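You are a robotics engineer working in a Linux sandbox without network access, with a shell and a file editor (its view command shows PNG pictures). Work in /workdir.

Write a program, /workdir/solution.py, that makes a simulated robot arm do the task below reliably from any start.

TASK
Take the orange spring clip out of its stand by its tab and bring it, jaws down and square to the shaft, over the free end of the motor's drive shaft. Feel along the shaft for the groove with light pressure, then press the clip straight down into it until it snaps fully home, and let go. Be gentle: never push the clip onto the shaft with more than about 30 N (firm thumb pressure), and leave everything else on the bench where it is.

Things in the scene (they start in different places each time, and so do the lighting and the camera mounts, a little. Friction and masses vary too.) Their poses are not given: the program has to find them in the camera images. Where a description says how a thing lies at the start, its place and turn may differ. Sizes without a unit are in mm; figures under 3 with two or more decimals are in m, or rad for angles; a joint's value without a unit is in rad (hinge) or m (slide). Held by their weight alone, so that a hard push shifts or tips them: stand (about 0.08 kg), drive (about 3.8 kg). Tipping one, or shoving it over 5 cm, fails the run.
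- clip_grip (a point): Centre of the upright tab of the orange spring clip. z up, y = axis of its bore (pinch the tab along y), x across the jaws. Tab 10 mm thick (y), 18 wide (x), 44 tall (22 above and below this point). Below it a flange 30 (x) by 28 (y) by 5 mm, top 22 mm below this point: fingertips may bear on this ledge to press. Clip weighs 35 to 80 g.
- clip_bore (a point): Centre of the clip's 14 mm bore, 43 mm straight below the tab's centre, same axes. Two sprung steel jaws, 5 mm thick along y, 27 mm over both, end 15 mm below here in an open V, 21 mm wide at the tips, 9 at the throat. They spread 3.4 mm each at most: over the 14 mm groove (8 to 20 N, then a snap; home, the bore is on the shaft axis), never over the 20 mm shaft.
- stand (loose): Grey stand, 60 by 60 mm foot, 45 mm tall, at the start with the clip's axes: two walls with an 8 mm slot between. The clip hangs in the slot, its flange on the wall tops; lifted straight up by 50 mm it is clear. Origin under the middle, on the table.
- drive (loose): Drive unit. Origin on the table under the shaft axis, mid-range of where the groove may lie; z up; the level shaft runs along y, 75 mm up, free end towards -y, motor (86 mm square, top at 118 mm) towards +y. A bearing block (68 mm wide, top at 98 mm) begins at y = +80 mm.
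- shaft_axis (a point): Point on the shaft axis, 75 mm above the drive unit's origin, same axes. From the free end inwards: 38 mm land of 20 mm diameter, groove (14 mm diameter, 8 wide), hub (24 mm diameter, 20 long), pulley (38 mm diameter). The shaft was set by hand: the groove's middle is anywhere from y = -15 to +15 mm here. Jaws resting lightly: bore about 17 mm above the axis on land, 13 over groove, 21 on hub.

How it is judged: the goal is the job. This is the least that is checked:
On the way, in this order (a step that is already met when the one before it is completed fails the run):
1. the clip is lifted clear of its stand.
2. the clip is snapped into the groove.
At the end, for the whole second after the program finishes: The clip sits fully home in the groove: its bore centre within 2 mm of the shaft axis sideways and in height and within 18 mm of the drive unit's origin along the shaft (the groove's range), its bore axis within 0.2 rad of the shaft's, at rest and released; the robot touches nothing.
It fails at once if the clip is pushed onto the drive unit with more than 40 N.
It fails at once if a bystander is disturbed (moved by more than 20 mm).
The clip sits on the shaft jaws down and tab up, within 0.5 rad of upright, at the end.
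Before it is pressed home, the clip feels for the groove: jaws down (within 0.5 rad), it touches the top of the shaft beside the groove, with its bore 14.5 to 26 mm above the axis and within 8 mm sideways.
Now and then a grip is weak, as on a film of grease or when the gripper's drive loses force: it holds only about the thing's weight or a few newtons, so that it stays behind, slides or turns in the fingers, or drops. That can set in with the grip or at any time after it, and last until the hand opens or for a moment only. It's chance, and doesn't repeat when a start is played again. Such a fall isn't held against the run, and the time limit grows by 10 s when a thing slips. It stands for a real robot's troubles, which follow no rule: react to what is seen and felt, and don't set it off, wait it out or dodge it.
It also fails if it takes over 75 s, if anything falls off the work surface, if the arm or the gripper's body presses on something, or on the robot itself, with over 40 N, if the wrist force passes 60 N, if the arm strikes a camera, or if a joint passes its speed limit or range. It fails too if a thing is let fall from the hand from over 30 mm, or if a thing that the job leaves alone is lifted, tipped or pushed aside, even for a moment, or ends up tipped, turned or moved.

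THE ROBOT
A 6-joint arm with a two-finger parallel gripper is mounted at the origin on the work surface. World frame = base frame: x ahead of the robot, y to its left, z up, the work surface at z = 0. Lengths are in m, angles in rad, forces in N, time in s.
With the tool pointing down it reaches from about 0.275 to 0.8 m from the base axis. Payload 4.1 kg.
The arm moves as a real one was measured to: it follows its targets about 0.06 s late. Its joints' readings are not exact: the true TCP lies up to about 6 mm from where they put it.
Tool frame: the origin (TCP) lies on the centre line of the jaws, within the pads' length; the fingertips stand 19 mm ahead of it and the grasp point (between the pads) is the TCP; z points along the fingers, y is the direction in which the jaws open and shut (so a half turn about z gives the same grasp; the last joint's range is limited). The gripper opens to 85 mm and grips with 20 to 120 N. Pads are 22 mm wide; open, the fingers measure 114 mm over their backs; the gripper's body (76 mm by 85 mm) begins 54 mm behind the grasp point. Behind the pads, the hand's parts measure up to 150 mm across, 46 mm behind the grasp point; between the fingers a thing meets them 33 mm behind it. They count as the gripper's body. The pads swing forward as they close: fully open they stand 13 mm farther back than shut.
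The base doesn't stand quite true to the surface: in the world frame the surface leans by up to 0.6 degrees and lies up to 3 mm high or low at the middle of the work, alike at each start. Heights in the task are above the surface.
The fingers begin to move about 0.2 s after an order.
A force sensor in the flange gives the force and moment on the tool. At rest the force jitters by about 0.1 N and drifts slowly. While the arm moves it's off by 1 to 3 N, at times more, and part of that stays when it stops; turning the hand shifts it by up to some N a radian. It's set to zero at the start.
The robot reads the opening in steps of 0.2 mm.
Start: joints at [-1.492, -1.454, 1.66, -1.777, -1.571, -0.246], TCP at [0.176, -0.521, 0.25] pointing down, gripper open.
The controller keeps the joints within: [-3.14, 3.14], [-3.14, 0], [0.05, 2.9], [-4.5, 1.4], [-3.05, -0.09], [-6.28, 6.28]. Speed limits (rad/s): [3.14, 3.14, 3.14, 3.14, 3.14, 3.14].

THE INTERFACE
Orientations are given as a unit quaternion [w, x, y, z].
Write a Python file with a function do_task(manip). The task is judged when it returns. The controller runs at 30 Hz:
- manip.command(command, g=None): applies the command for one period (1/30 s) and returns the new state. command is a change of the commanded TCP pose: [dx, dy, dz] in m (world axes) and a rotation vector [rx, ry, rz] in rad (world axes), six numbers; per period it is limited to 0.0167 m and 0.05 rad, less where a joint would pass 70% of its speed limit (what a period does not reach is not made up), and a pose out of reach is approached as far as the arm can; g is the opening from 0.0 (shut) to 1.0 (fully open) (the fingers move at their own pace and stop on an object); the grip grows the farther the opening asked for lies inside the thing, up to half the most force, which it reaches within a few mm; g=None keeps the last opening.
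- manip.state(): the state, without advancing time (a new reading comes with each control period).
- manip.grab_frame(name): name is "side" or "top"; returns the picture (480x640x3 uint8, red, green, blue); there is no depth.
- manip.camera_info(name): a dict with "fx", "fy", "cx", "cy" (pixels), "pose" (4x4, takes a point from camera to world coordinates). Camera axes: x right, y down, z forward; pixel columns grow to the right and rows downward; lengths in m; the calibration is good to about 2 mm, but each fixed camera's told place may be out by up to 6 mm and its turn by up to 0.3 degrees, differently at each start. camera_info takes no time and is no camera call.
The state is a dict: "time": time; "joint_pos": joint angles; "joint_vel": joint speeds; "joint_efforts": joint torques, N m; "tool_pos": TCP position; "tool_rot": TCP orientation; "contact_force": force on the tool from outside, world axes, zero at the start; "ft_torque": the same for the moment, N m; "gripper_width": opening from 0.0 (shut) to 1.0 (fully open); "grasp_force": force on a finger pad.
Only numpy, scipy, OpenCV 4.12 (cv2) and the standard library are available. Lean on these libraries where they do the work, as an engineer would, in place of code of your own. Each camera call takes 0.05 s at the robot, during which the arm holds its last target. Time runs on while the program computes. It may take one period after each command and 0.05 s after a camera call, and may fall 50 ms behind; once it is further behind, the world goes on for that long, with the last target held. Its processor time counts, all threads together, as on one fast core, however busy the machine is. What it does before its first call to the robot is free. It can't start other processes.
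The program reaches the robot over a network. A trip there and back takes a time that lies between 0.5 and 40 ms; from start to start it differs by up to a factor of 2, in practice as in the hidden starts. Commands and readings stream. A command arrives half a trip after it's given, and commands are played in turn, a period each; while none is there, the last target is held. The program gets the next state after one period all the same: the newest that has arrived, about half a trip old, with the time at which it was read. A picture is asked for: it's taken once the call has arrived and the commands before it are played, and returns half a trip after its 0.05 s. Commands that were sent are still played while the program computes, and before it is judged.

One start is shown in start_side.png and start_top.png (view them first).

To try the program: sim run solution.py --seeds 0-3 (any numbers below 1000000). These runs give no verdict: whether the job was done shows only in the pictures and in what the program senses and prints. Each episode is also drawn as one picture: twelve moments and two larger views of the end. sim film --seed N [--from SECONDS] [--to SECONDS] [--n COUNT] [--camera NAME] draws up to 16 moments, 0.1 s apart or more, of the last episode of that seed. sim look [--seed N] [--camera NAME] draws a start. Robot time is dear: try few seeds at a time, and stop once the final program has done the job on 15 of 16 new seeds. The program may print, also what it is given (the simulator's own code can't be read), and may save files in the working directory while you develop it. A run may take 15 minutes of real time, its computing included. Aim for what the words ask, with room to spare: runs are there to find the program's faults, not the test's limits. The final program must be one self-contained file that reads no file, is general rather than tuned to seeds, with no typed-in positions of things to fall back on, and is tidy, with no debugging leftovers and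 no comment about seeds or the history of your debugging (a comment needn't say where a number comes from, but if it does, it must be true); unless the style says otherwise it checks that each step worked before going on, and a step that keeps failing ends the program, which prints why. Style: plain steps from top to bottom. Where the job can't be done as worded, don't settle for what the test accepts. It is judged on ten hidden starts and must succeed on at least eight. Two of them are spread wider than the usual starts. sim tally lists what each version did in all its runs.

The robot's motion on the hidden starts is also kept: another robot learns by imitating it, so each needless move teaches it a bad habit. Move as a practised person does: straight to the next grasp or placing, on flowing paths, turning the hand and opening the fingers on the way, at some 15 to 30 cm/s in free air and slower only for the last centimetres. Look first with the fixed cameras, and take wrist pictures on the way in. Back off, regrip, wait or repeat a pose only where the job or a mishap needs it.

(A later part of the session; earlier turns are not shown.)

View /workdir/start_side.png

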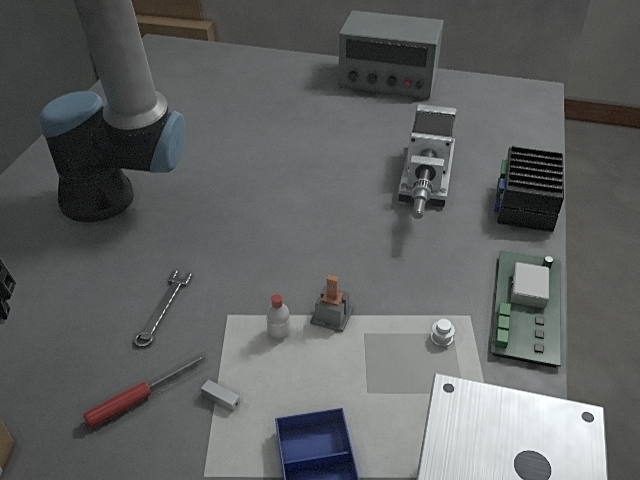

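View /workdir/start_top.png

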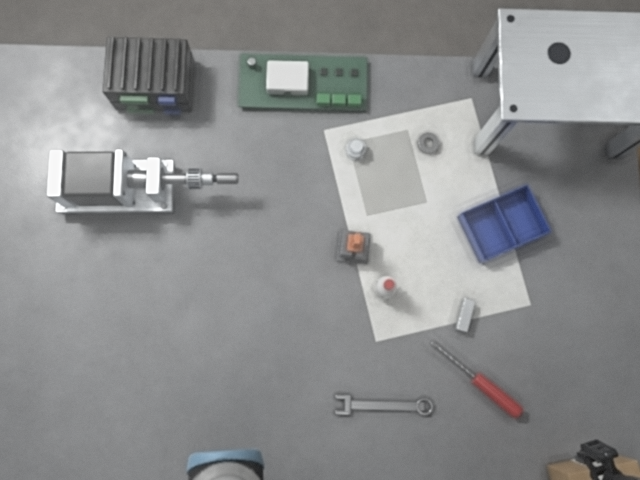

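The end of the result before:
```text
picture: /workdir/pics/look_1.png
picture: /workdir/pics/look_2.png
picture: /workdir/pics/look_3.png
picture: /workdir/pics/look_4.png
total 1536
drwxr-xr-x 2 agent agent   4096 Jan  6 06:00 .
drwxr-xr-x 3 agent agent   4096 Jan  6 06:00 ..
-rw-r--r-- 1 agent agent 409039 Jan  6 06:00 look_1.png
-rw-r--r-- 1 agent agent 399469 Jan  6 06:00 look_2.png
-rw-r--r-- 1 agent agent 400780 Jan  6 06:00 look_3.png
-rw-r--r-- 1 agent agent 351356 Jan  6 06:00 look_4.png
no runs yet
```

```bash
cd /workdir; mkdir -p dev; for s in 0 1 2 3 4 5 6 7 8 9 10 11; do for c in side top; do p=$(sim look --seed $s --camera $c | awk '{print $2}'); cp $p dev/look_${s}_$c.png; done; done
cat > dev/mos.py <<E
import cv2,numpy as np
for c in ('side','top'):
  for k in (0,1):
    im=[cv2.imread(f'dev/look_{s}_{c}.png') for s in range(6*k,6*k+6)]
    cv2.imwrite(f'dev/m_{c}{k}.png',np.vstack([np.hstack(im[:3]),np.hstack(im[3:])]))
E
python3 dev/mos.py; python3 -c "import matplotlib, mujoco"; pip list 2>/dev/null
```

View /workdir/dev/m_top0.png

View /workdir/dev/m_side0.png

View /workdir/dev/m_top1.png

View /workdir/dev/m_side1.png

```text
Traceback (most recent call last):
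  File "<string>", line 1, in <module>
    import matplotlib, mujoco
ModuleNotFoundError: No module named 'matplotlib'
```

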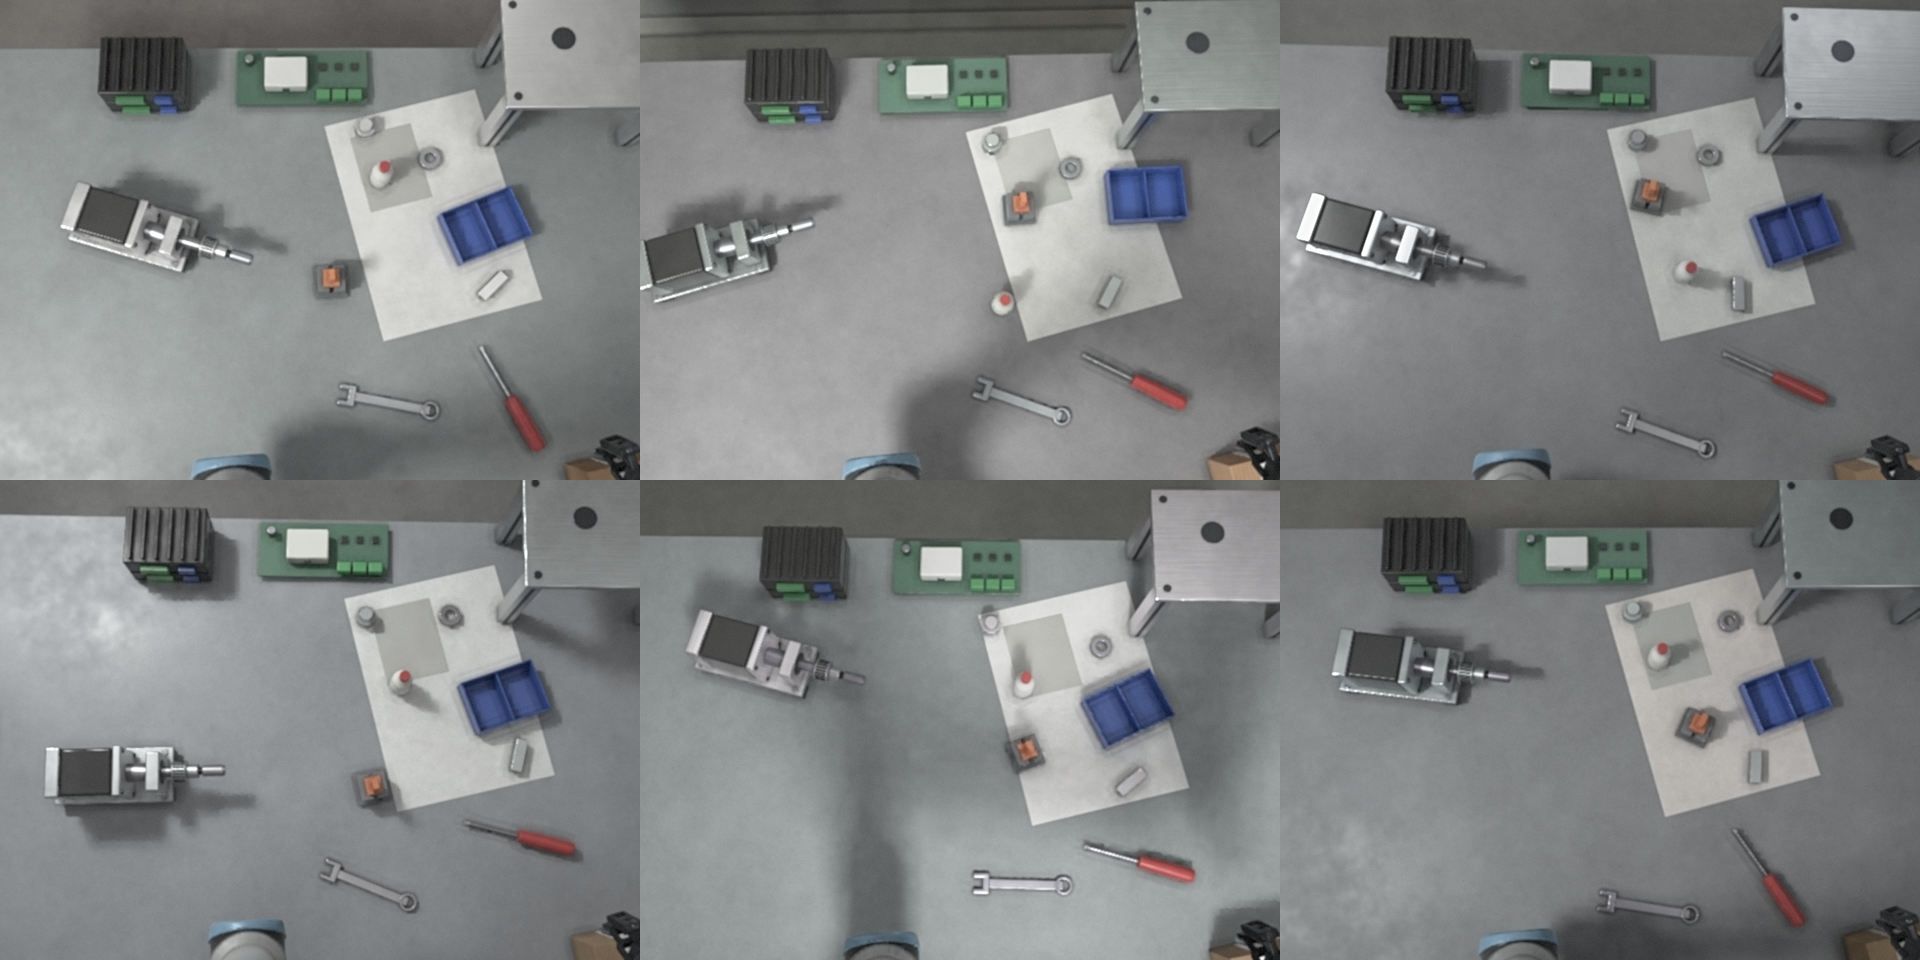

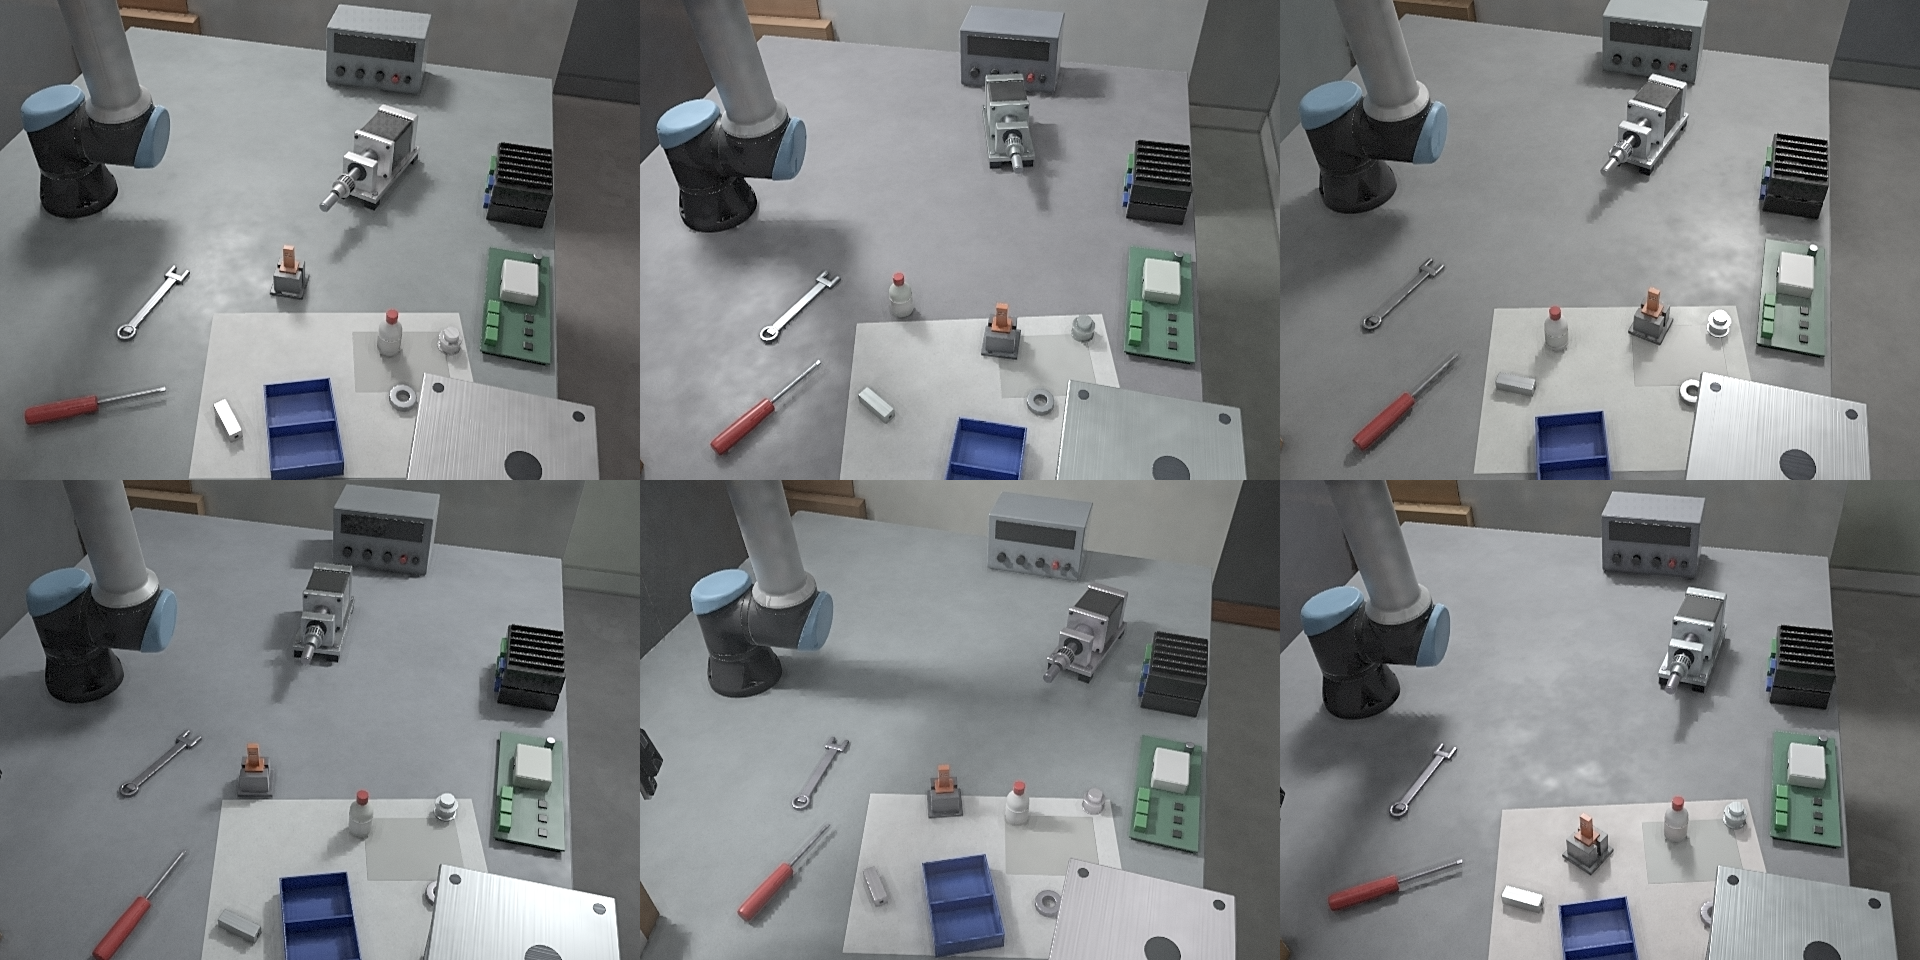

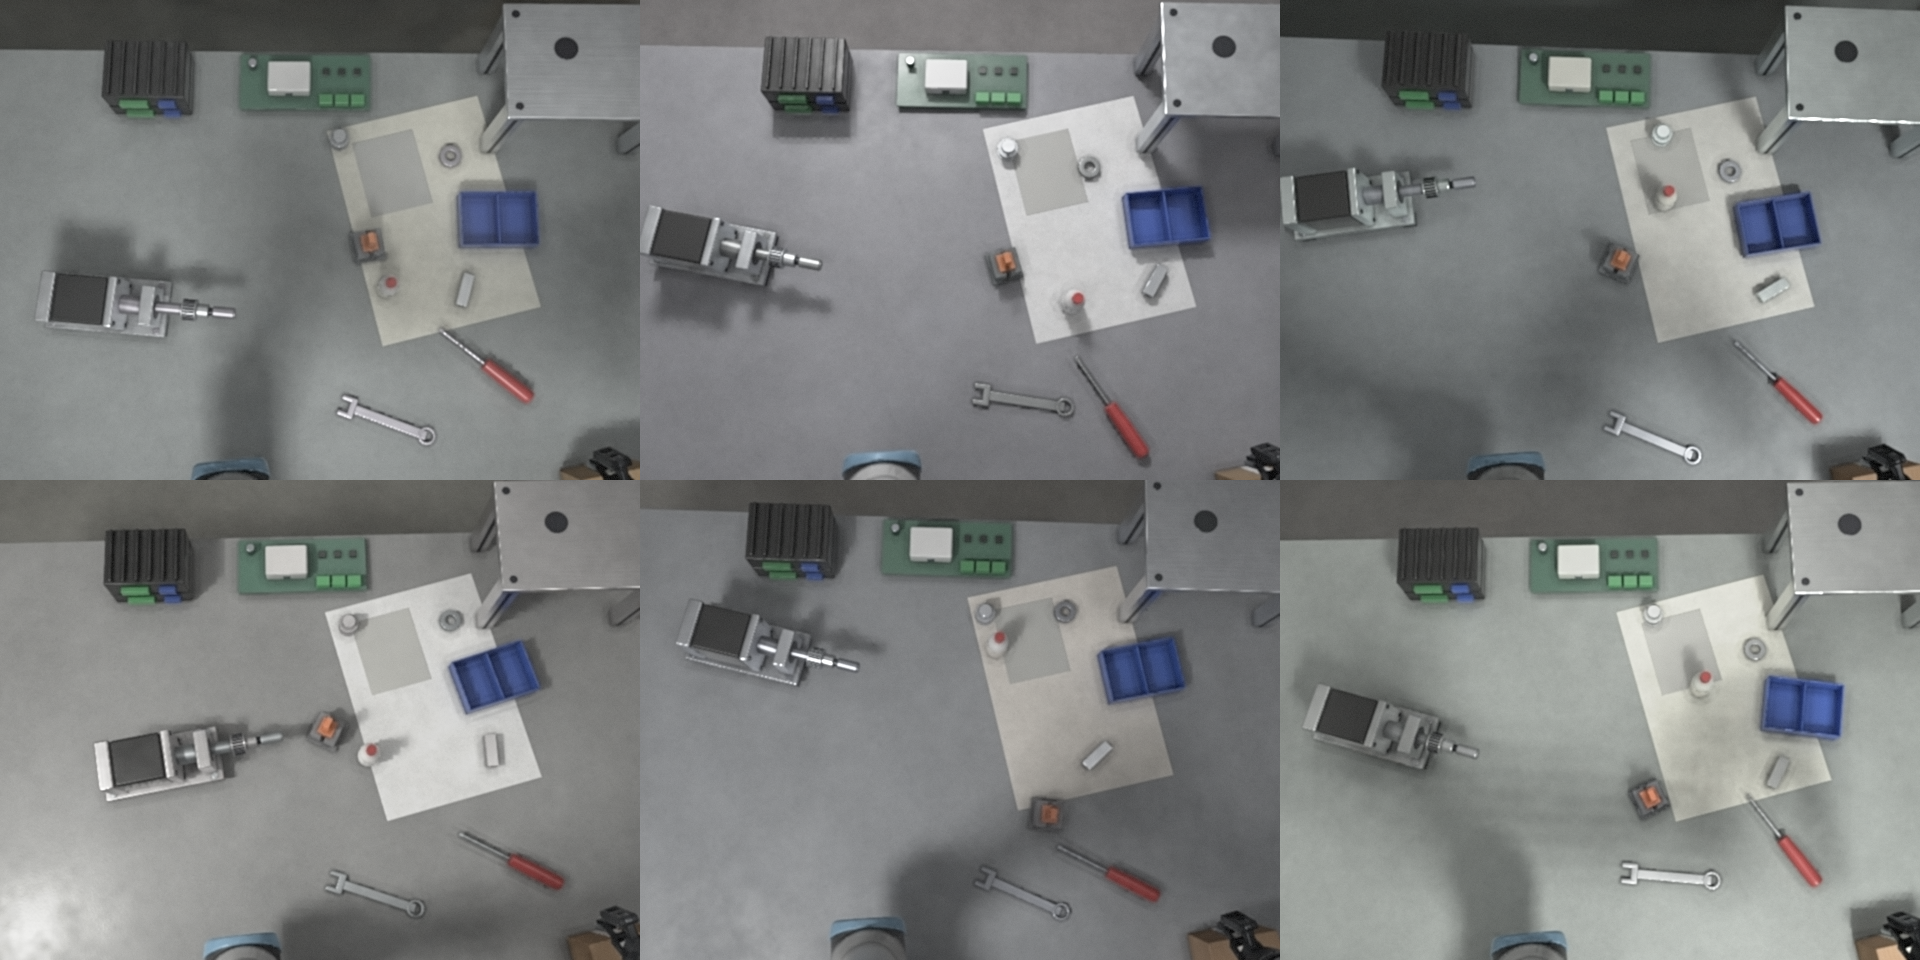

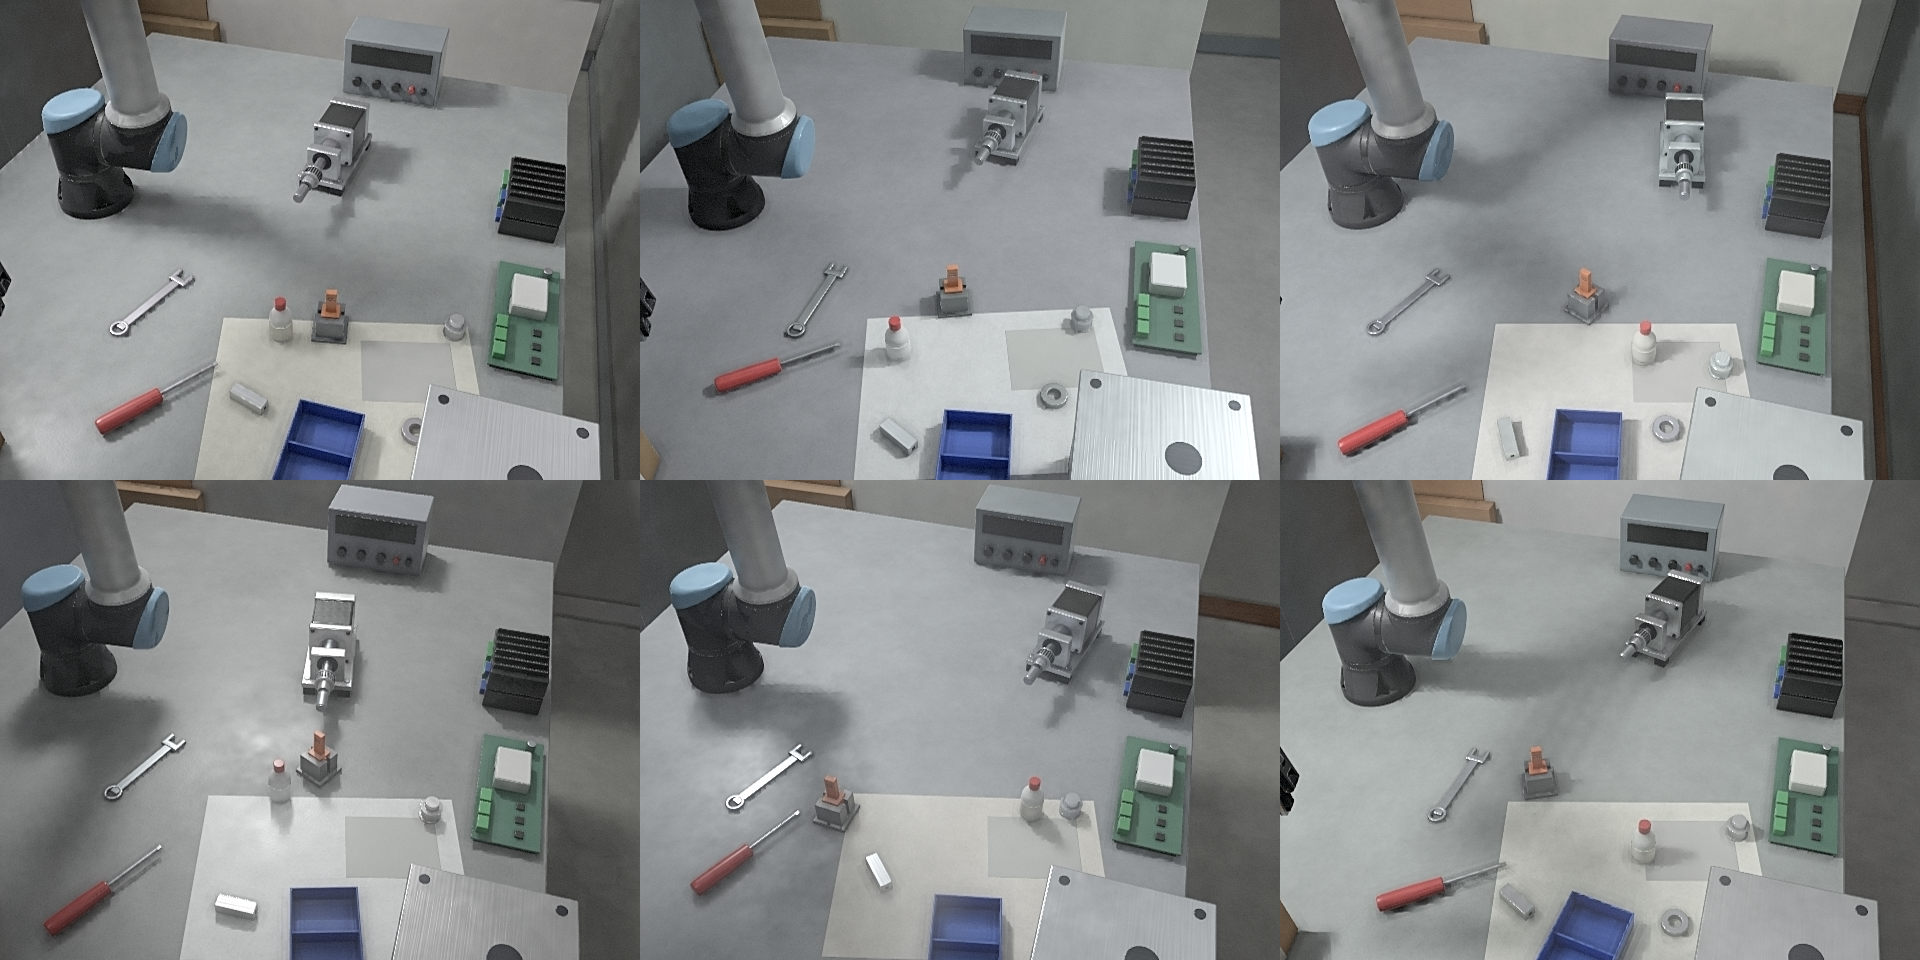

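```bash
cd /workdir; mkdir -p dev/cap; cat > dev/cap.py <<'E'
import numpy as np, os, pickle
def do_task(m):
    d={'state':m.state()}
    for c in('top','side'):
        d[c]=[m.grab_frame(c) for _ in range(2)]; d[c+'_info']=m.camera_info(c)
    n=len(os.listdir('/workdir/dev/cap'))
    pickle.dump(d,open(f'/workdir/dev/cap/{n}.pkl','wb'))
    np.set_printoptions(precision=4,suppress=True)
    print(n,d['state'],d['top_info'],d['side_info'])
E
time sim run dev/cap.py --seeds 0; ls dev/cap
```

```text
seed 0: ran (1.66 s)
  peaks (forces smoothed over 0.04 s; joint_speed as a share of its limit): {'wrist_N': 0.03, 'joint_speed': 0.0}
  printed:
    0 {'time': 0.0, 'joint_pos': array([-1.4921, -1.4535,  1.66  , -1.7773, -1.5708, -0.2462]), 'joint_vel': array([ 0.0015, -0.0011, -0.0043, -0.0004, -0.0033, -0.0001]), 'joint_efforts': array([  0.115 , -27.7193, -22.7063,  -2.534 ,   0.012 ,   0.0019]), 'tool_pos': array([ 0.1755, -0.5212,  0.2503]), 'tool_rot': array([-0.    ,  0.8121, -0.5835, -0.    ]), 'contact_force': array([0., 0., 0.]), 'ft_torque': array([-0.0001, -0.0013,  0.0008]), 'grasp_force': 0.0, 'gripper_width': 1.0001405152224825} {'fx': 658.7978493649636, 'fy': 658.7978493649636, 'cx': 313.9909644258419, 'cy': 248.92641998364132, 'pose': array([[-0.0073, -0.9852,  0.1715,  0.344 ],
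           [-1.    ,  0.0078,  0.0024, -0.1142],
           [-0.0037, -0.1715, -0.9852,  1.1972],
           [ 0.    ,  0.    ,  0.    ,  1.    ]])} {'fx': 658.306193160946, 'fy': 658.306193160946, 'cx': 323.6071154879814, 'cy': 248.20250883031935, 'pose': array([[ 0.9714,  0.1614, -0.1745,  0.7386],
           [ 0.2376, -0.6575,  0.715 , -0.9212],
           [ 0.0007, -0.736 , -0.677 ,  0.8413],
           [ 0.    ,  0.    ,  0.    ,  1.    ]])}
1 run
0.pkl

real	0m3.410s
user	0m0.033s
sys	0m0.008s
```

```bash
cd /workdir; sim run dev/cap.py --seeds 1-23 | grep -E "^seed|^    [0-9]+ " | cut -c1-40; cat > dev/z.py <<'E'
import pickle,cv2,numpy as np
D=[pickle.load(open(f'dev/cap/{i}.pkl','rb')) for i in range(24)]
rows=[]
for cam in ('top','side'):
  t=[]
  for d in D[:12]:
    im=d[cam][0]; h=cv2.cvtColor(im,cv2.COLOR_RGB2HSV)
    m=cv2.inRange(h,(6,100,90),(16,255,255)); m[:100]=0; m[420:]=0; m[:,:100]=0; m[:,500:]=0
    n,l,s,c=cv2.connectedComponentsWithStats(m); k=1+s[1:,4].argmax(); x,y=c[k].astype(int)
    r=28 if cam=='top' else 40
    if cam=='side': y+=12
    t.append(cv2.resize(im[y-r:y+r,x-r:x+r,::-1],(320,320),interpolation=cv2.INTER_CUBIC))
  rows+= [np.hstack(t[:6]),np.hstack(t[6:])]
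cv2.imwrite('dev/z.png',np.vstack(rows))
for d in D: print(d['top_info']['pose'][:3,3].round(3),round(d['top_info']['fx']),d['side_info']['pose'][:3,3].round(3))
E
python3 dev/z.py
```

View /workdir/dev/z.png

```text
seed 1: ran (1.65 s)
    1 {'time': 0.0, 'joint_pos': array([
seed 2: ran (1.66 s)
    2 {'time': 0.0, 'joint_pos': array([
seed 3: ran (1.62 s)
    3 {'time': 0.0, 'joint_pos': array([
seed 4: ran (1.65 s)
    4 {'time': 0.0, 'joint_pos': array([
seed 5: ran (1.62 s)
    5 {'time': 0.0, 'joint_pos': array([
seed 6: ran (1.66 s)
    7 {'time': 0.0, 'joint_pos': array([
seed 7: ran (1.66 s)
    6 {'time': 0.0, 'joint_pos': array([
seed 8: ran (1.66 s)
    8 {'time': 0.0, 'joint_pos': array([
seed 9: ran (1.66 s)
    9 {'time': 0.0, 'joint_pos': array([
seed 10: ran (1.64 s)
    10 {'time': 0.0, 'joint_pos': array(
seed 11: ran (1.61 s)
    11 {'time': 0.0, 'joint_pos': array(
seed 12: ran (1.62 s)
    12 {'time': 0.0, 'joint_pos': array(
seed 13: ran (1.66 s)
    13 {'time': 0.0, 'joint_pos': array(
seed 14: ran (1.65 s)
    14 {'time': 0.0, 'joint_pos': array(
seed 15: ran (1.63 s)
    15 {'time': 0.0, 'joint_pos': array(
seed 16: ran (1.62 s)
    16 {'time': 0.0, 'joint_pos': array(
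seed 17: ran (1.61 s)
    17 {'time': 0.0, 'joint_pos': array(
seed 18: ran (1.66 s)
    18 {'time': 0.0, 'joint_pos': array(
seed 19: ran (1.62 s)
    19 {'time': 0.0, 'joint_pos': array(
seed 20: ran (1.65 s)
    20 {'time': 0.0, 'joint_pos': array(
seed 21: ran (1.65 s)
    21 {'time': 0.0, 'joint_pos': array(
seed 22: ran (1.65 s)
    22 {'time': 0.0, 'joint_pos': array(
seed 23: ran (1.66 s)
    23 {'time': 0.0, 'joint_pos': array(
Traceback (most recent call last):
  File "/workdir/dev/z.py", line 9, in <module>
    n,l,s,c=cv2.connectedComponentsWithStats(m); k=1+s[1:,4].argmax(); x,y=c[k].astype(int)
                                                     ~~~~~~~~~~~~~~^^
ValueError: attempt to get argmax of an empty sequence
```

```text
The path /workdir/dev/z.png does not exist. Please provide a valid path.
```

```bash
cd /workdir; mv dev/cap/6.pkl t; mv dev/cap/7.pkl dev/cap/6.pkl; mv t dev/cap/7.pkl; sed -i 's/(6,100,90),(16,255,255)/(6,80,70),(16,255,255)/' dev/z.py; python3 dev/z.py; python3 -c "
import pickle,cv2,numpy as np
d=pickle.load(open('dev/cap/0.pkl','rb'))
a=cv2.imread('dev/look_0_top.png')[...,::-1]
print(d['top'][0].shape,np.abs(a.astype(int)-d['top'][0]).mean(),np.abs(d['top'][1].astype(int)-d['top'][0]).mean(), d['top'][0][278,331])
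"
```

View /workdir/dev/z.png

```text
[ 0.344 -0.114  1.197] 659 [ 0.739 -0.921  0.841]
[ 0.327 -0.104  1.218] 659 [ 0.738 -0.907  0.856]
[ 0.338 -0.087  1.224] 659 [ 0.735 -0.903  0.878]
[ 0.351 -0.104  1.225] 659 [ 0.718 -0.897  0.842]
[ 0.328 -0.117  1.222] 659 [ 0.754 -0.934  0.87 ]
[ 0.337 -0.092  1.21 ] 659 [ 0.721 -0.91   0.861]
[ 0.364 -0.118  1.212] 659 [ 0.739 -0.921  0.855]
[ 0.323 -0.113  1.202] 659 [ 0.72  -0.926  0.862]
[ 0.359 -0.095  1.214] 659 [ 0.754 -0.92   0.88 ]
[ 0.337 -0.104  1.223] 659 [ 0.752 -0.905  0.864]
[ 0.364 -0.113  1.228] 659 [ 0.756 -0.903  0.88 ]
[ 0.334 -0.112  1.229] 659 [ 0.746 -0.923  0.884]
[ 0.346 -0.097  1.212] 659 [ 0.722 -0.903  0.874]
[ 0.361 -0.107  1.225] 659 [ 0.725 -0.915  0.872]
[ 0.358 -0.104  1.216] 659 [ 0.73  -0.924  0.859]
[ 0.334 -0.1    1.224] 659 [ 0.734 -0.91   0.871]
[ 0.338 -0.126  1.22 ] 659 [ 0.756 -0.932  0.847]
[ 0.365 -0.092  1.208] 659 [ 0.734 -0.929  0.845]
[ 0.347 -0.121  1.221] 659 [ 0.727 -0.911  0.875]
[ 0.36  -0.111  1.217] 659 [ 0.737 -0.921  0.866]
[ 0.359 -0.087  1.225] 659 [ 0.727 -0.931  0.852]
[ 0.358 -0.088  1.208] 659 [ 0.731 -0.908  0.859]
[ 0.331 -0.116  1.196] 659 [ 0.736 -0.92   0.863]
[ 0.349 -0.1    1.231] 659 [ 0.723 -0.925  0.871]
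(480, 640, 3) 1.5625358072916666 1.56271484375 [201 139 107]
```

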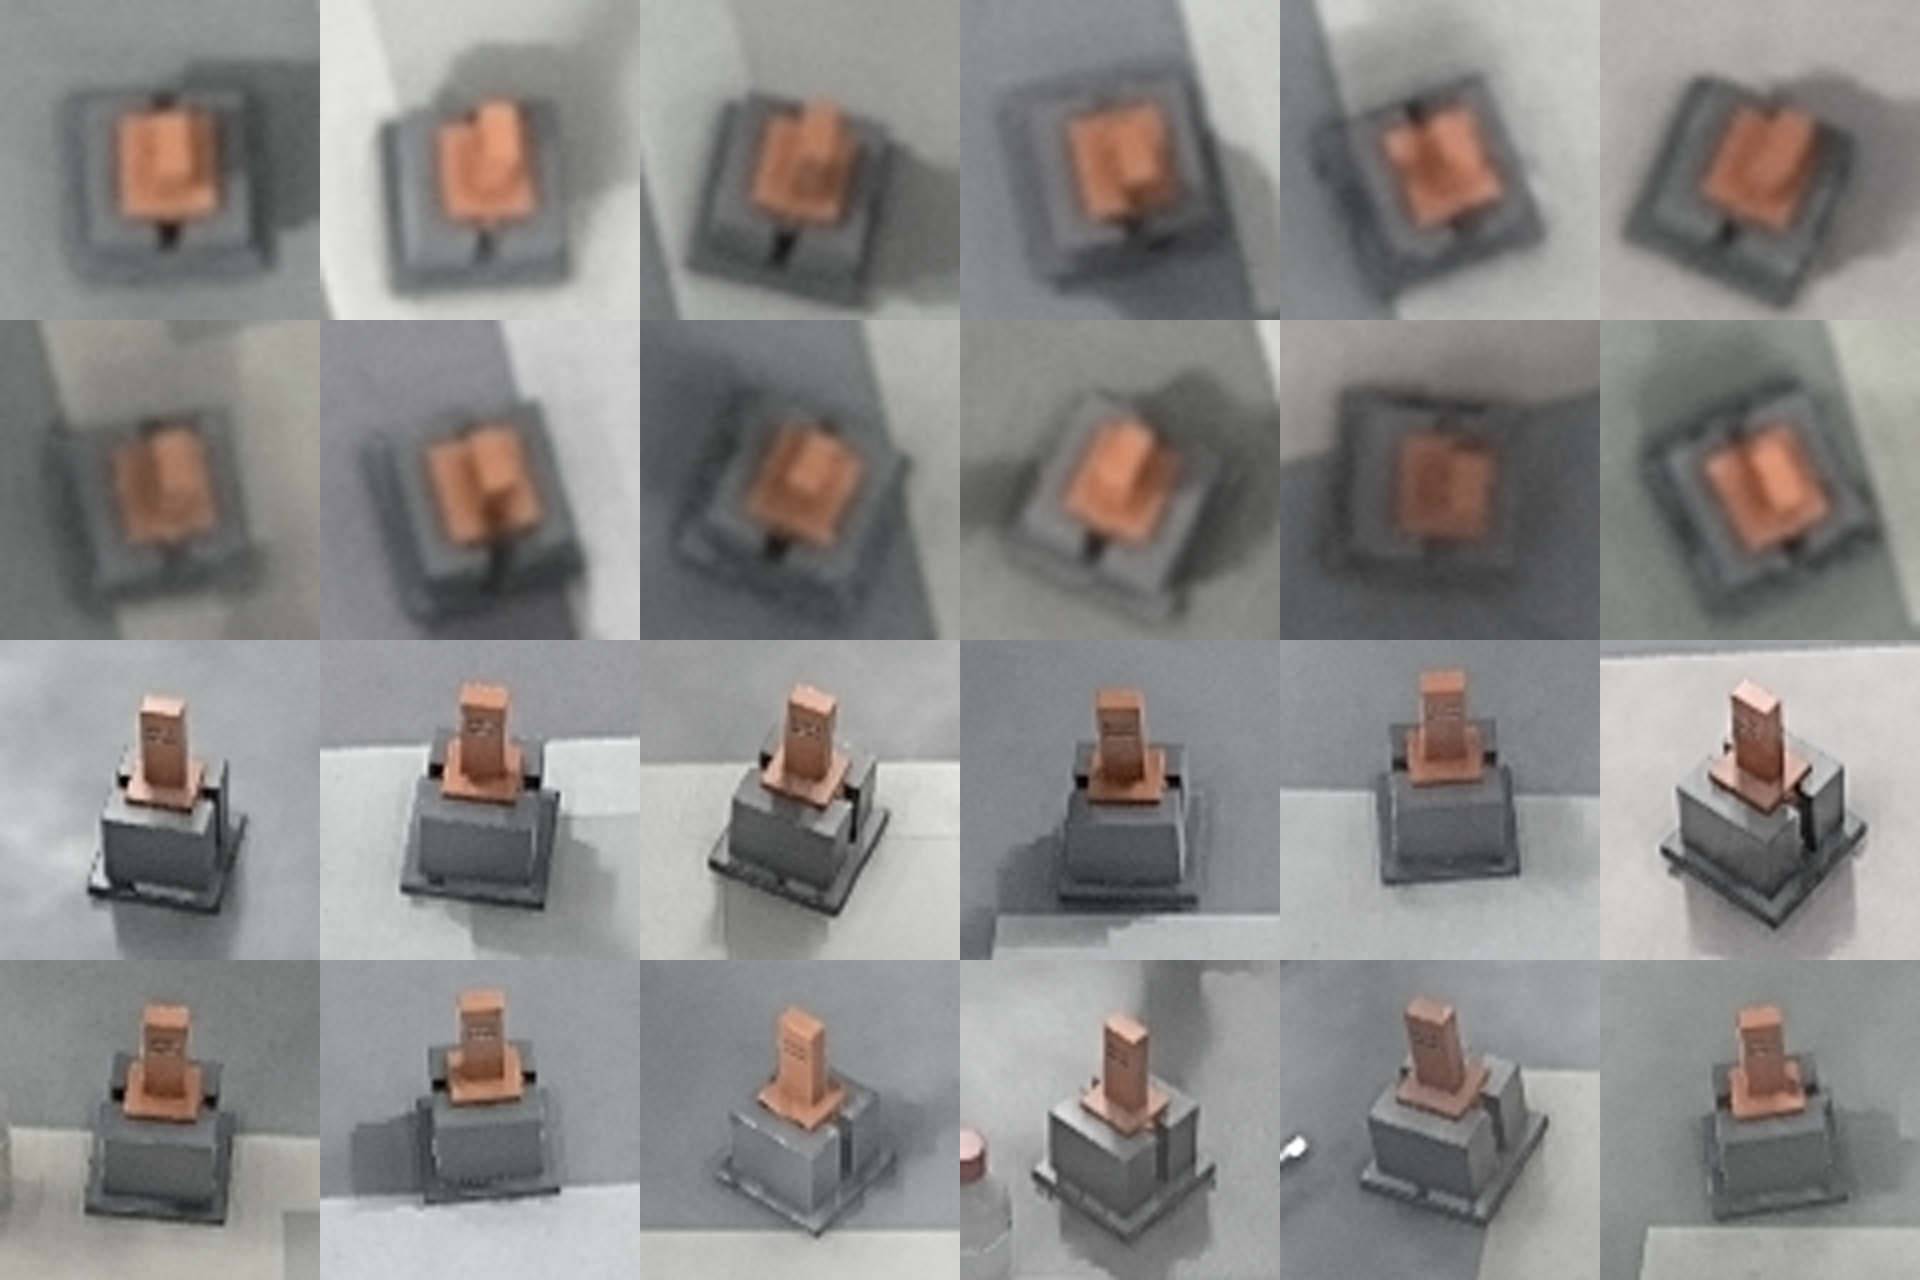

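```bash
cd /workdir; cat > dev/z2.py <<'E'
import pickle,cv2,numpy as np
D=[pickle.load(open(f'dev/cap/{i}.pkl','rb')) for i in range(24)]
T={0:(160,230),3:(135,292),4:(135,178),11:(115,250),2:(112,238),5:(140,186)}
S={0:(368,160),3:(325,135),4:(447,155),11:(385,140),2:(365,125),5:(412,160)}
t=[cv2.resize(D[k]['top'][0][y-55:y+55,x-105:x+105,::-1],None,fx=4.5,fy=4.5,interpolation=cv2.INTER_CUBIC) for k,(x,y) in T.items()]
cv2.imwrite('dev/z.png',np.vstack([np.hstack(t[i:i+2]) for i in (0,2,4)]))
t=[cv2.resize(D[k]['side'][0][y-62:y+62,x-62:x+62,::-1],None,fx=5,fy=5,interpolation=cv2.INTER_CUBIC) for k,(x,y) in S.items()]
cv2.imwrite('dev/z2.png',np.vstack([np.hstack(t[i:i+3]) for i in (0,3)]))
E
python3 dev/z2.py
```

View /workdir/dev/z.png

View /workdir/dev/z2.png

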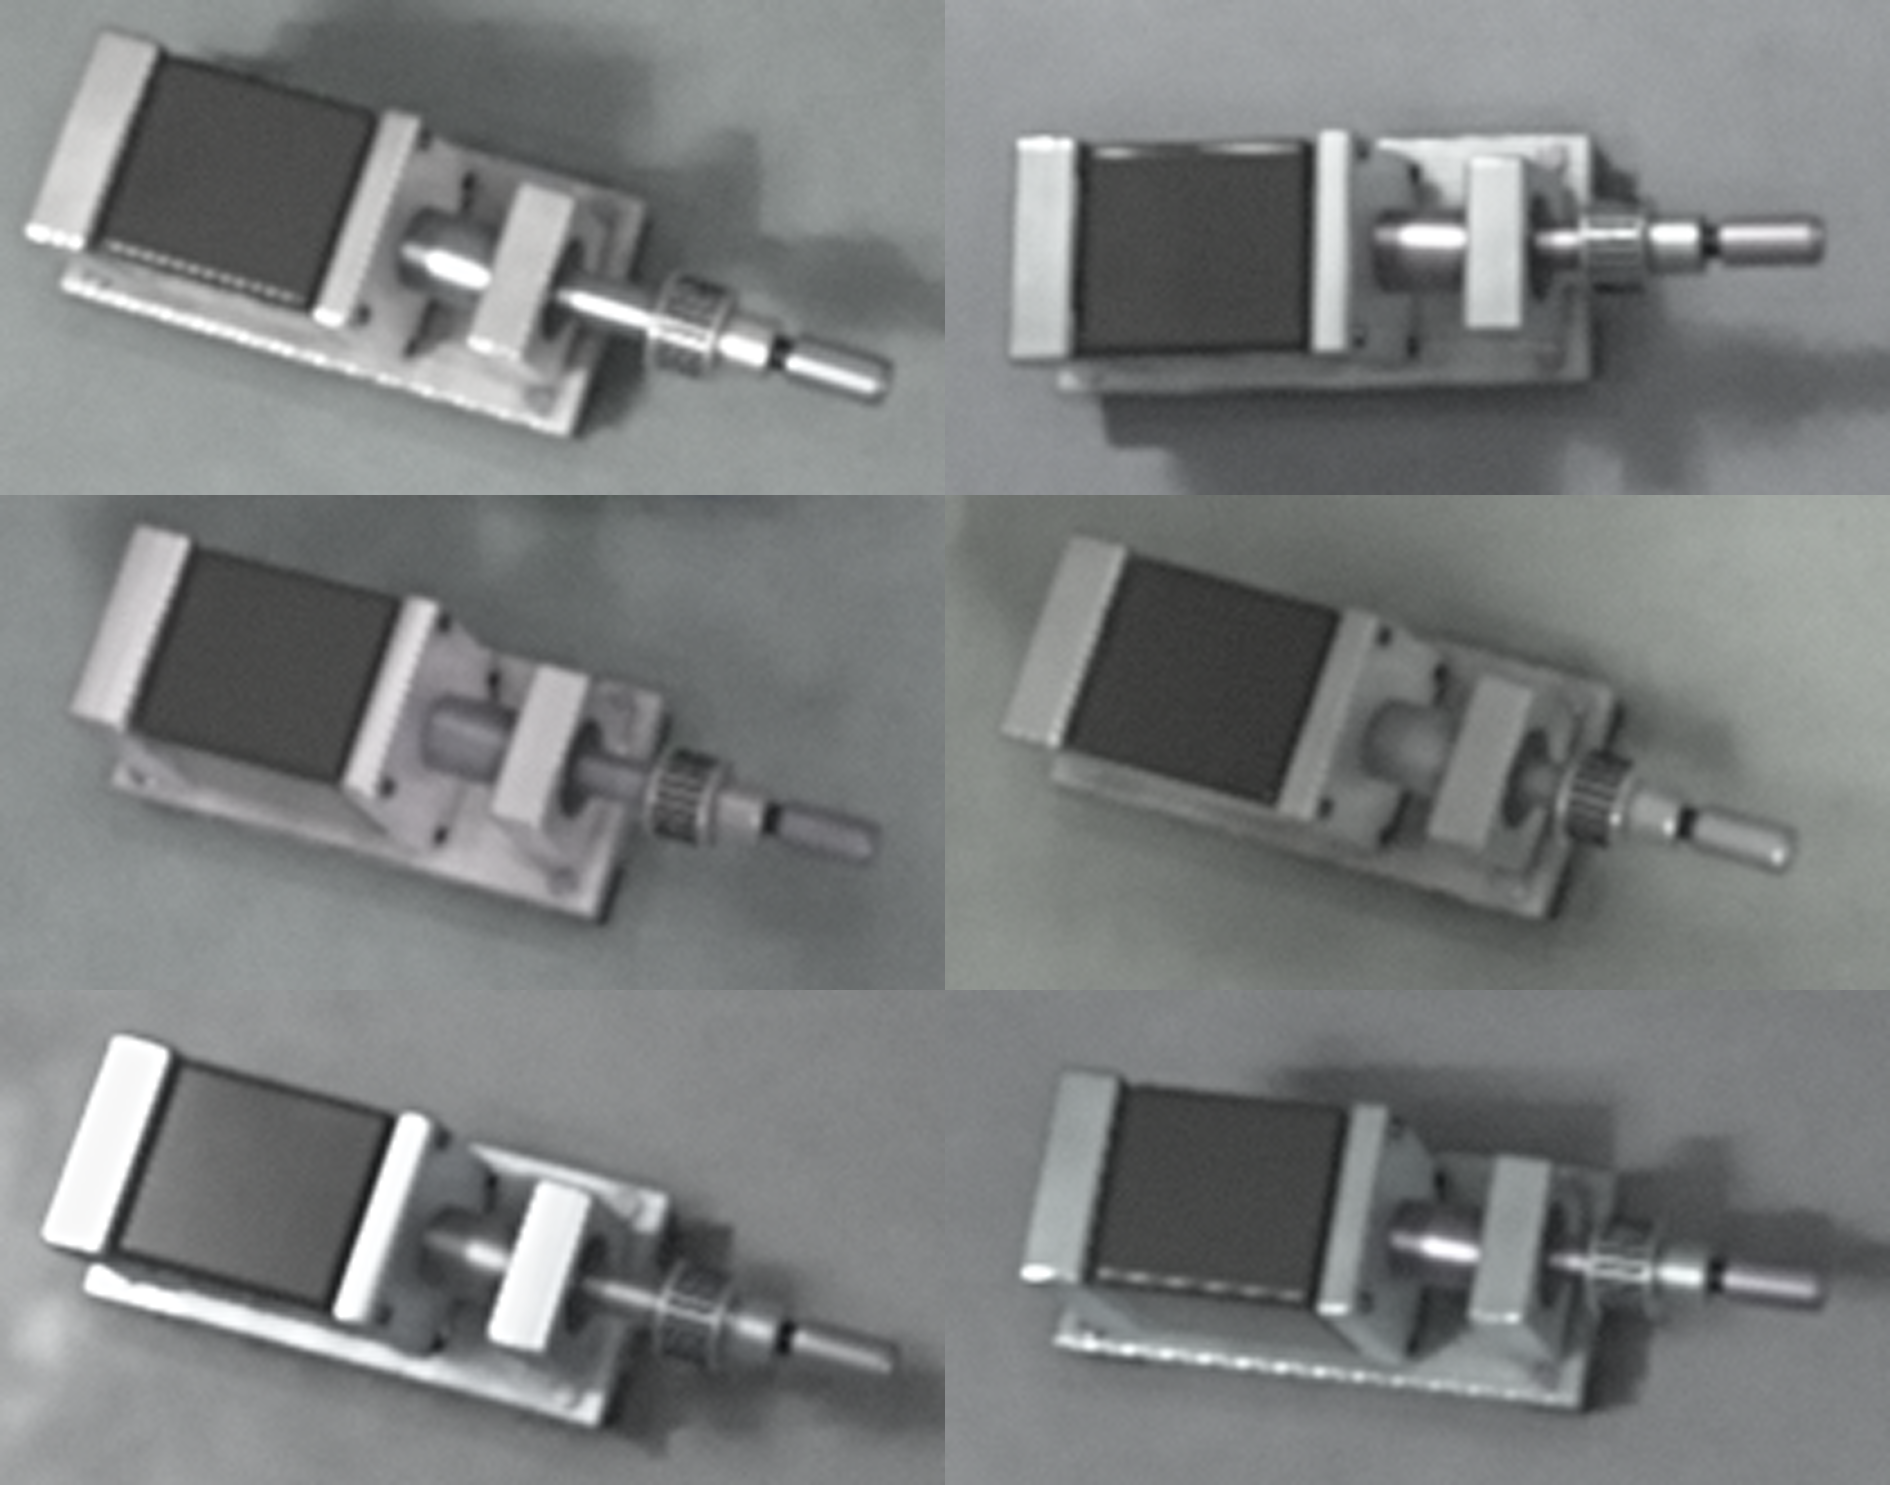

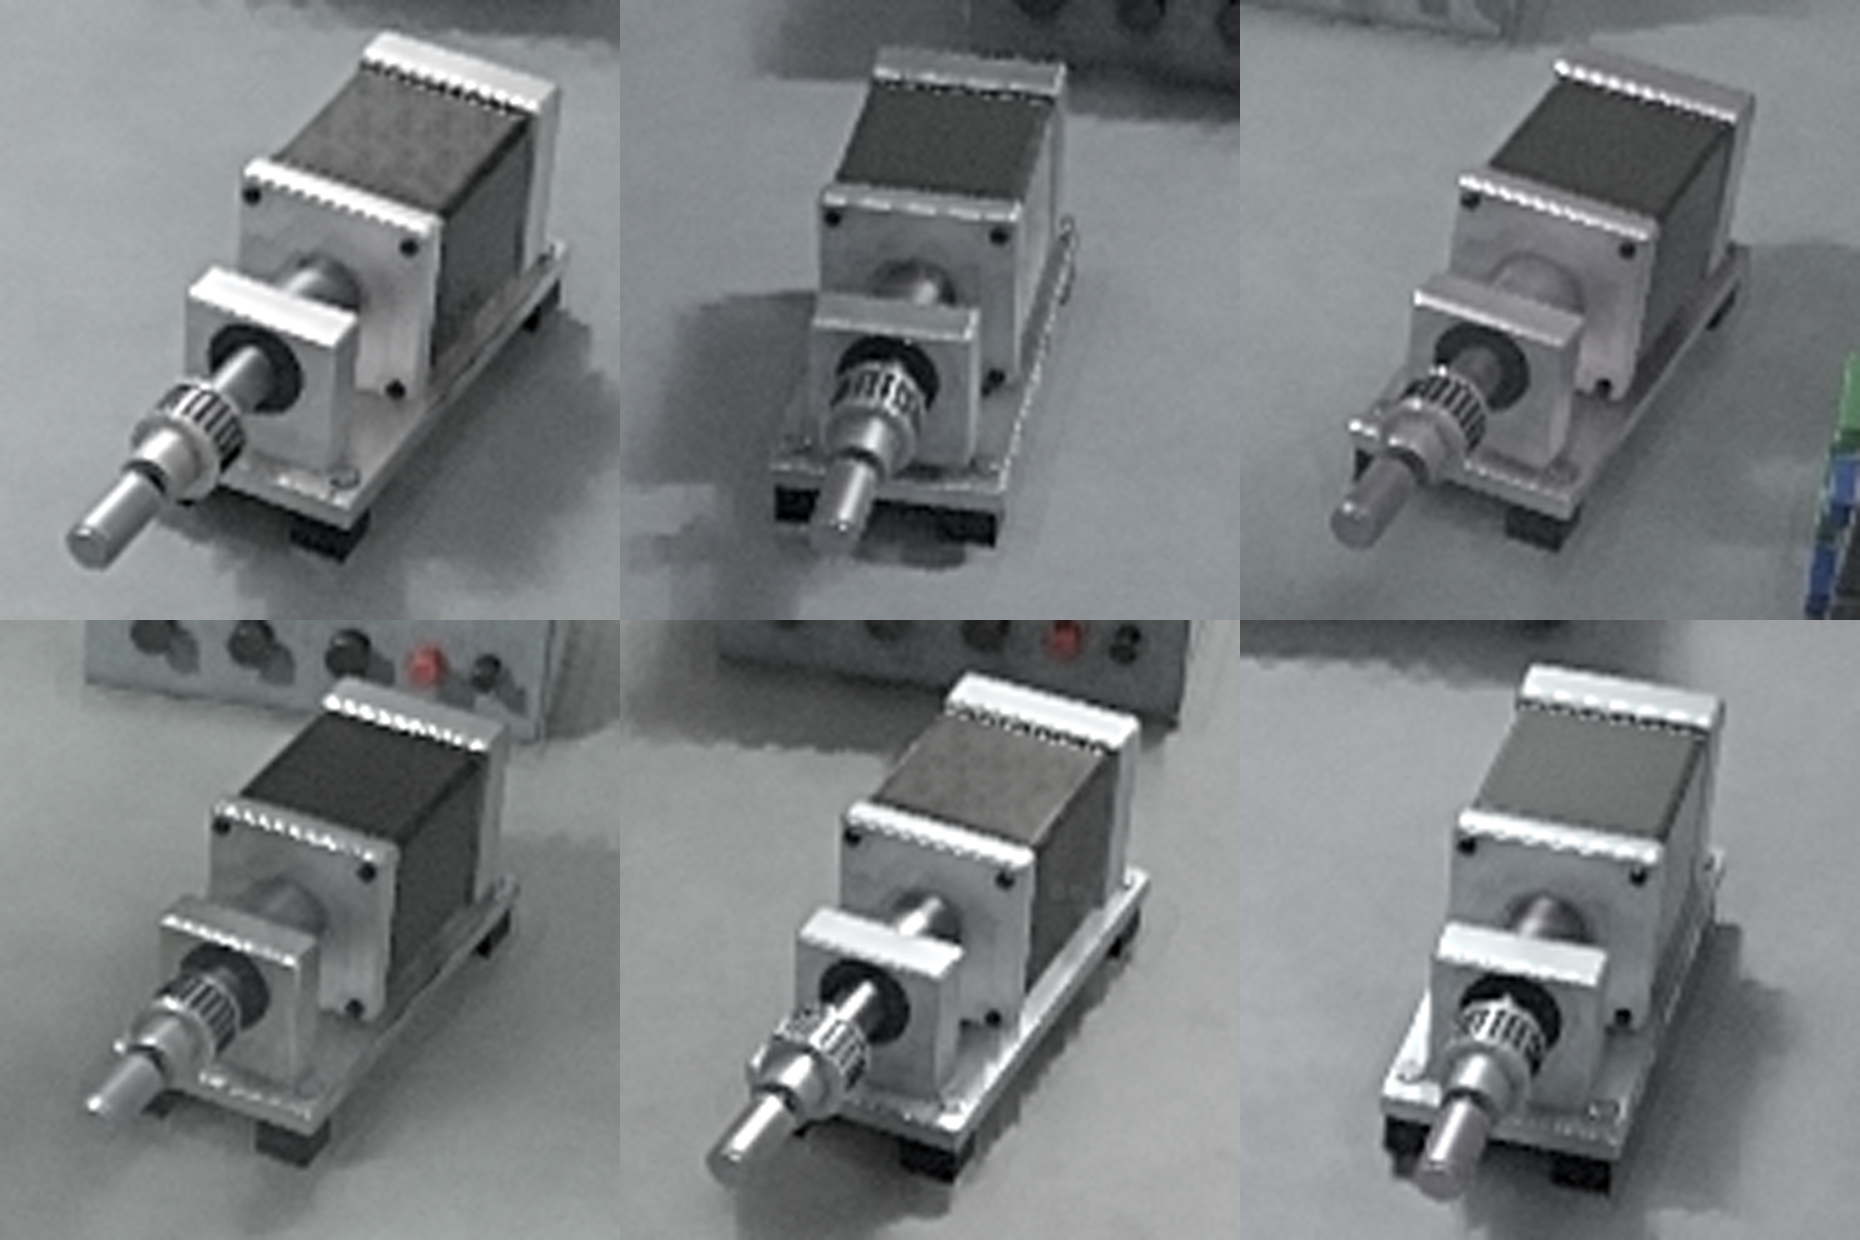

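```bash
cd /workdir; cat > dev/r.py <<'E'
import pickle,cv2,numpy as np
D=[pickle.load(open(f'dev/cap/{i}.pkl','rb')) for i in range(24)]
def proj(info,P):
    T=info['pose']; q=(P-T[:3,3])@T[:3,:3]
    return np.stack([info['fx']*q[...,0]/q[...,2]+info['cx'],info['fy']*q[...,1]/q[...,2]+info['cy']],-1)
def back(info,uv,z):
    T=info['pose']; d=T[:3,:3]@np.array([(uv[0]-info['cx'])/info['fx'],(uv[1]-info['cy'])/info['fy'],1]); return T[:3,3]+d*(z-T[2,3])/d[2]
if __name__=='__main__':
  # hand-read corners from the zoomed crops
  T={0:(160,230),3:(135,292),4:(135,178),11:(115,250),2:(112,238),5:(140,186)}
  pts={3:((945,0),{'dark':[(1080,145),(1315,143),(1312,350),(1073,355)],'rear':[(1018,138),(1010,358)],'front':[(1347,131),(1343,350)],'blk':[(1471,158),(1521,158),(1520,327),(1467,327)],'g':[(1711,241)],'end':[(1825,240)]}),
   0:((0,0),{'dark':[(165,52),(383,118),(314,308),(85,245)],'rear':[(105,32),(25,235)],'front':[(420,118),(343,327)],'blk':[(522,182),(572,195),(520,360),(468,346)],'g':[(780,355)],'end':[(892,378)]}),
   11:((945,495),{'dark':[(1128,553),(1346,610),(1279,805),(1062,748)],'rear':[(1072,537),(1003,733)],'front':[(1376,617),(1312,818)],'blk':[(1480,677),(1530,688),(1478,850),(1428,838)],'g':[(1686,823)],'end':[(1797,852)]})}
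  Z={'dark':.118,'rear':.118,'front':.118,'blk':.098,'g':.075,'end':.075}
  for k,(o,P) in pts.items():
    W={n:np.array([back(D[k]['top_info'],(np.array(p)-o+.5)/4.5-.5+np.array(T[k])-(105,55),Z[n]) for p in v]) for n,v in P.items()}
    a=W['dark'].mean(0)-W['end'][0]; a[2]=0; a/=np.linalg.norm(a); R=np.array([[a[1],-a[0],0],a,[0,0,1]])
    o=(W['blk'][1]+W['blk'][2])/2-a*.08
    print(k,o,np.arctan2(-a[0],a[1]))
    for n in W: print('  ',n,((W[n]-o)@R.T*1000)[:,:2].round(1).tolist())
E
python3 dev/r.py
```

```text
3 [0.44285596 0.10132713 0.098     ] 0.05032152012132399
   dark [[39.6, 242.0], [37.9, 153.0], [-39.9, 152.8], [-39.3, 242.3]]
   rear [[43.0, 265.6], [-39.8, 265.9]]
   front [[42.1, 141.0], [-40.3, 141.1]]
   blk [[32.9, 99.3], [32.3, 80.0], [-32.3, 80.0], [-31.8, 100.2]]
   g [[0.4, 11.4]]
   end [[-0.4, -33.0]]
0 [0.53698399 0.04619736 0.098     ] -0.28189582939910307
   dark [[40.8, 239.3], [38.7, 152.2], [-36.9, 154.1], [-37.4, 243.8]]
   rear [[42.1, 263.6], [-39.9, 266.5]]
   front [[42.5, 138.9], [-40.8, 141.4]]
   blk [[32.6, 100.1], [32.9, 80.2], [-32.9, 79.8], [-33.1, 100.3]]
   g [[-1.8, -9.8]]
   end [[1.3, -53.8]]
11 [0.49945831 0.14818656 0.098     ] -0.27832517922969896
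   dark [[40.0, 241.4], [41.1, 152.0], [-37.9, 152.3], [-39.3, 240.3]]
   rear [[40.2, 264.7], [-39.8, 264.3]]
   front [[41.6, 139.9], [-39.3, 138.4]]
   blk [[32.0, 100.5], [33.0, 80.2], [-33.0, 79.8], [-33.8, 100.0]]
   g [[0.3, 11.2]]
   end [[1.0, -34.7]]
```

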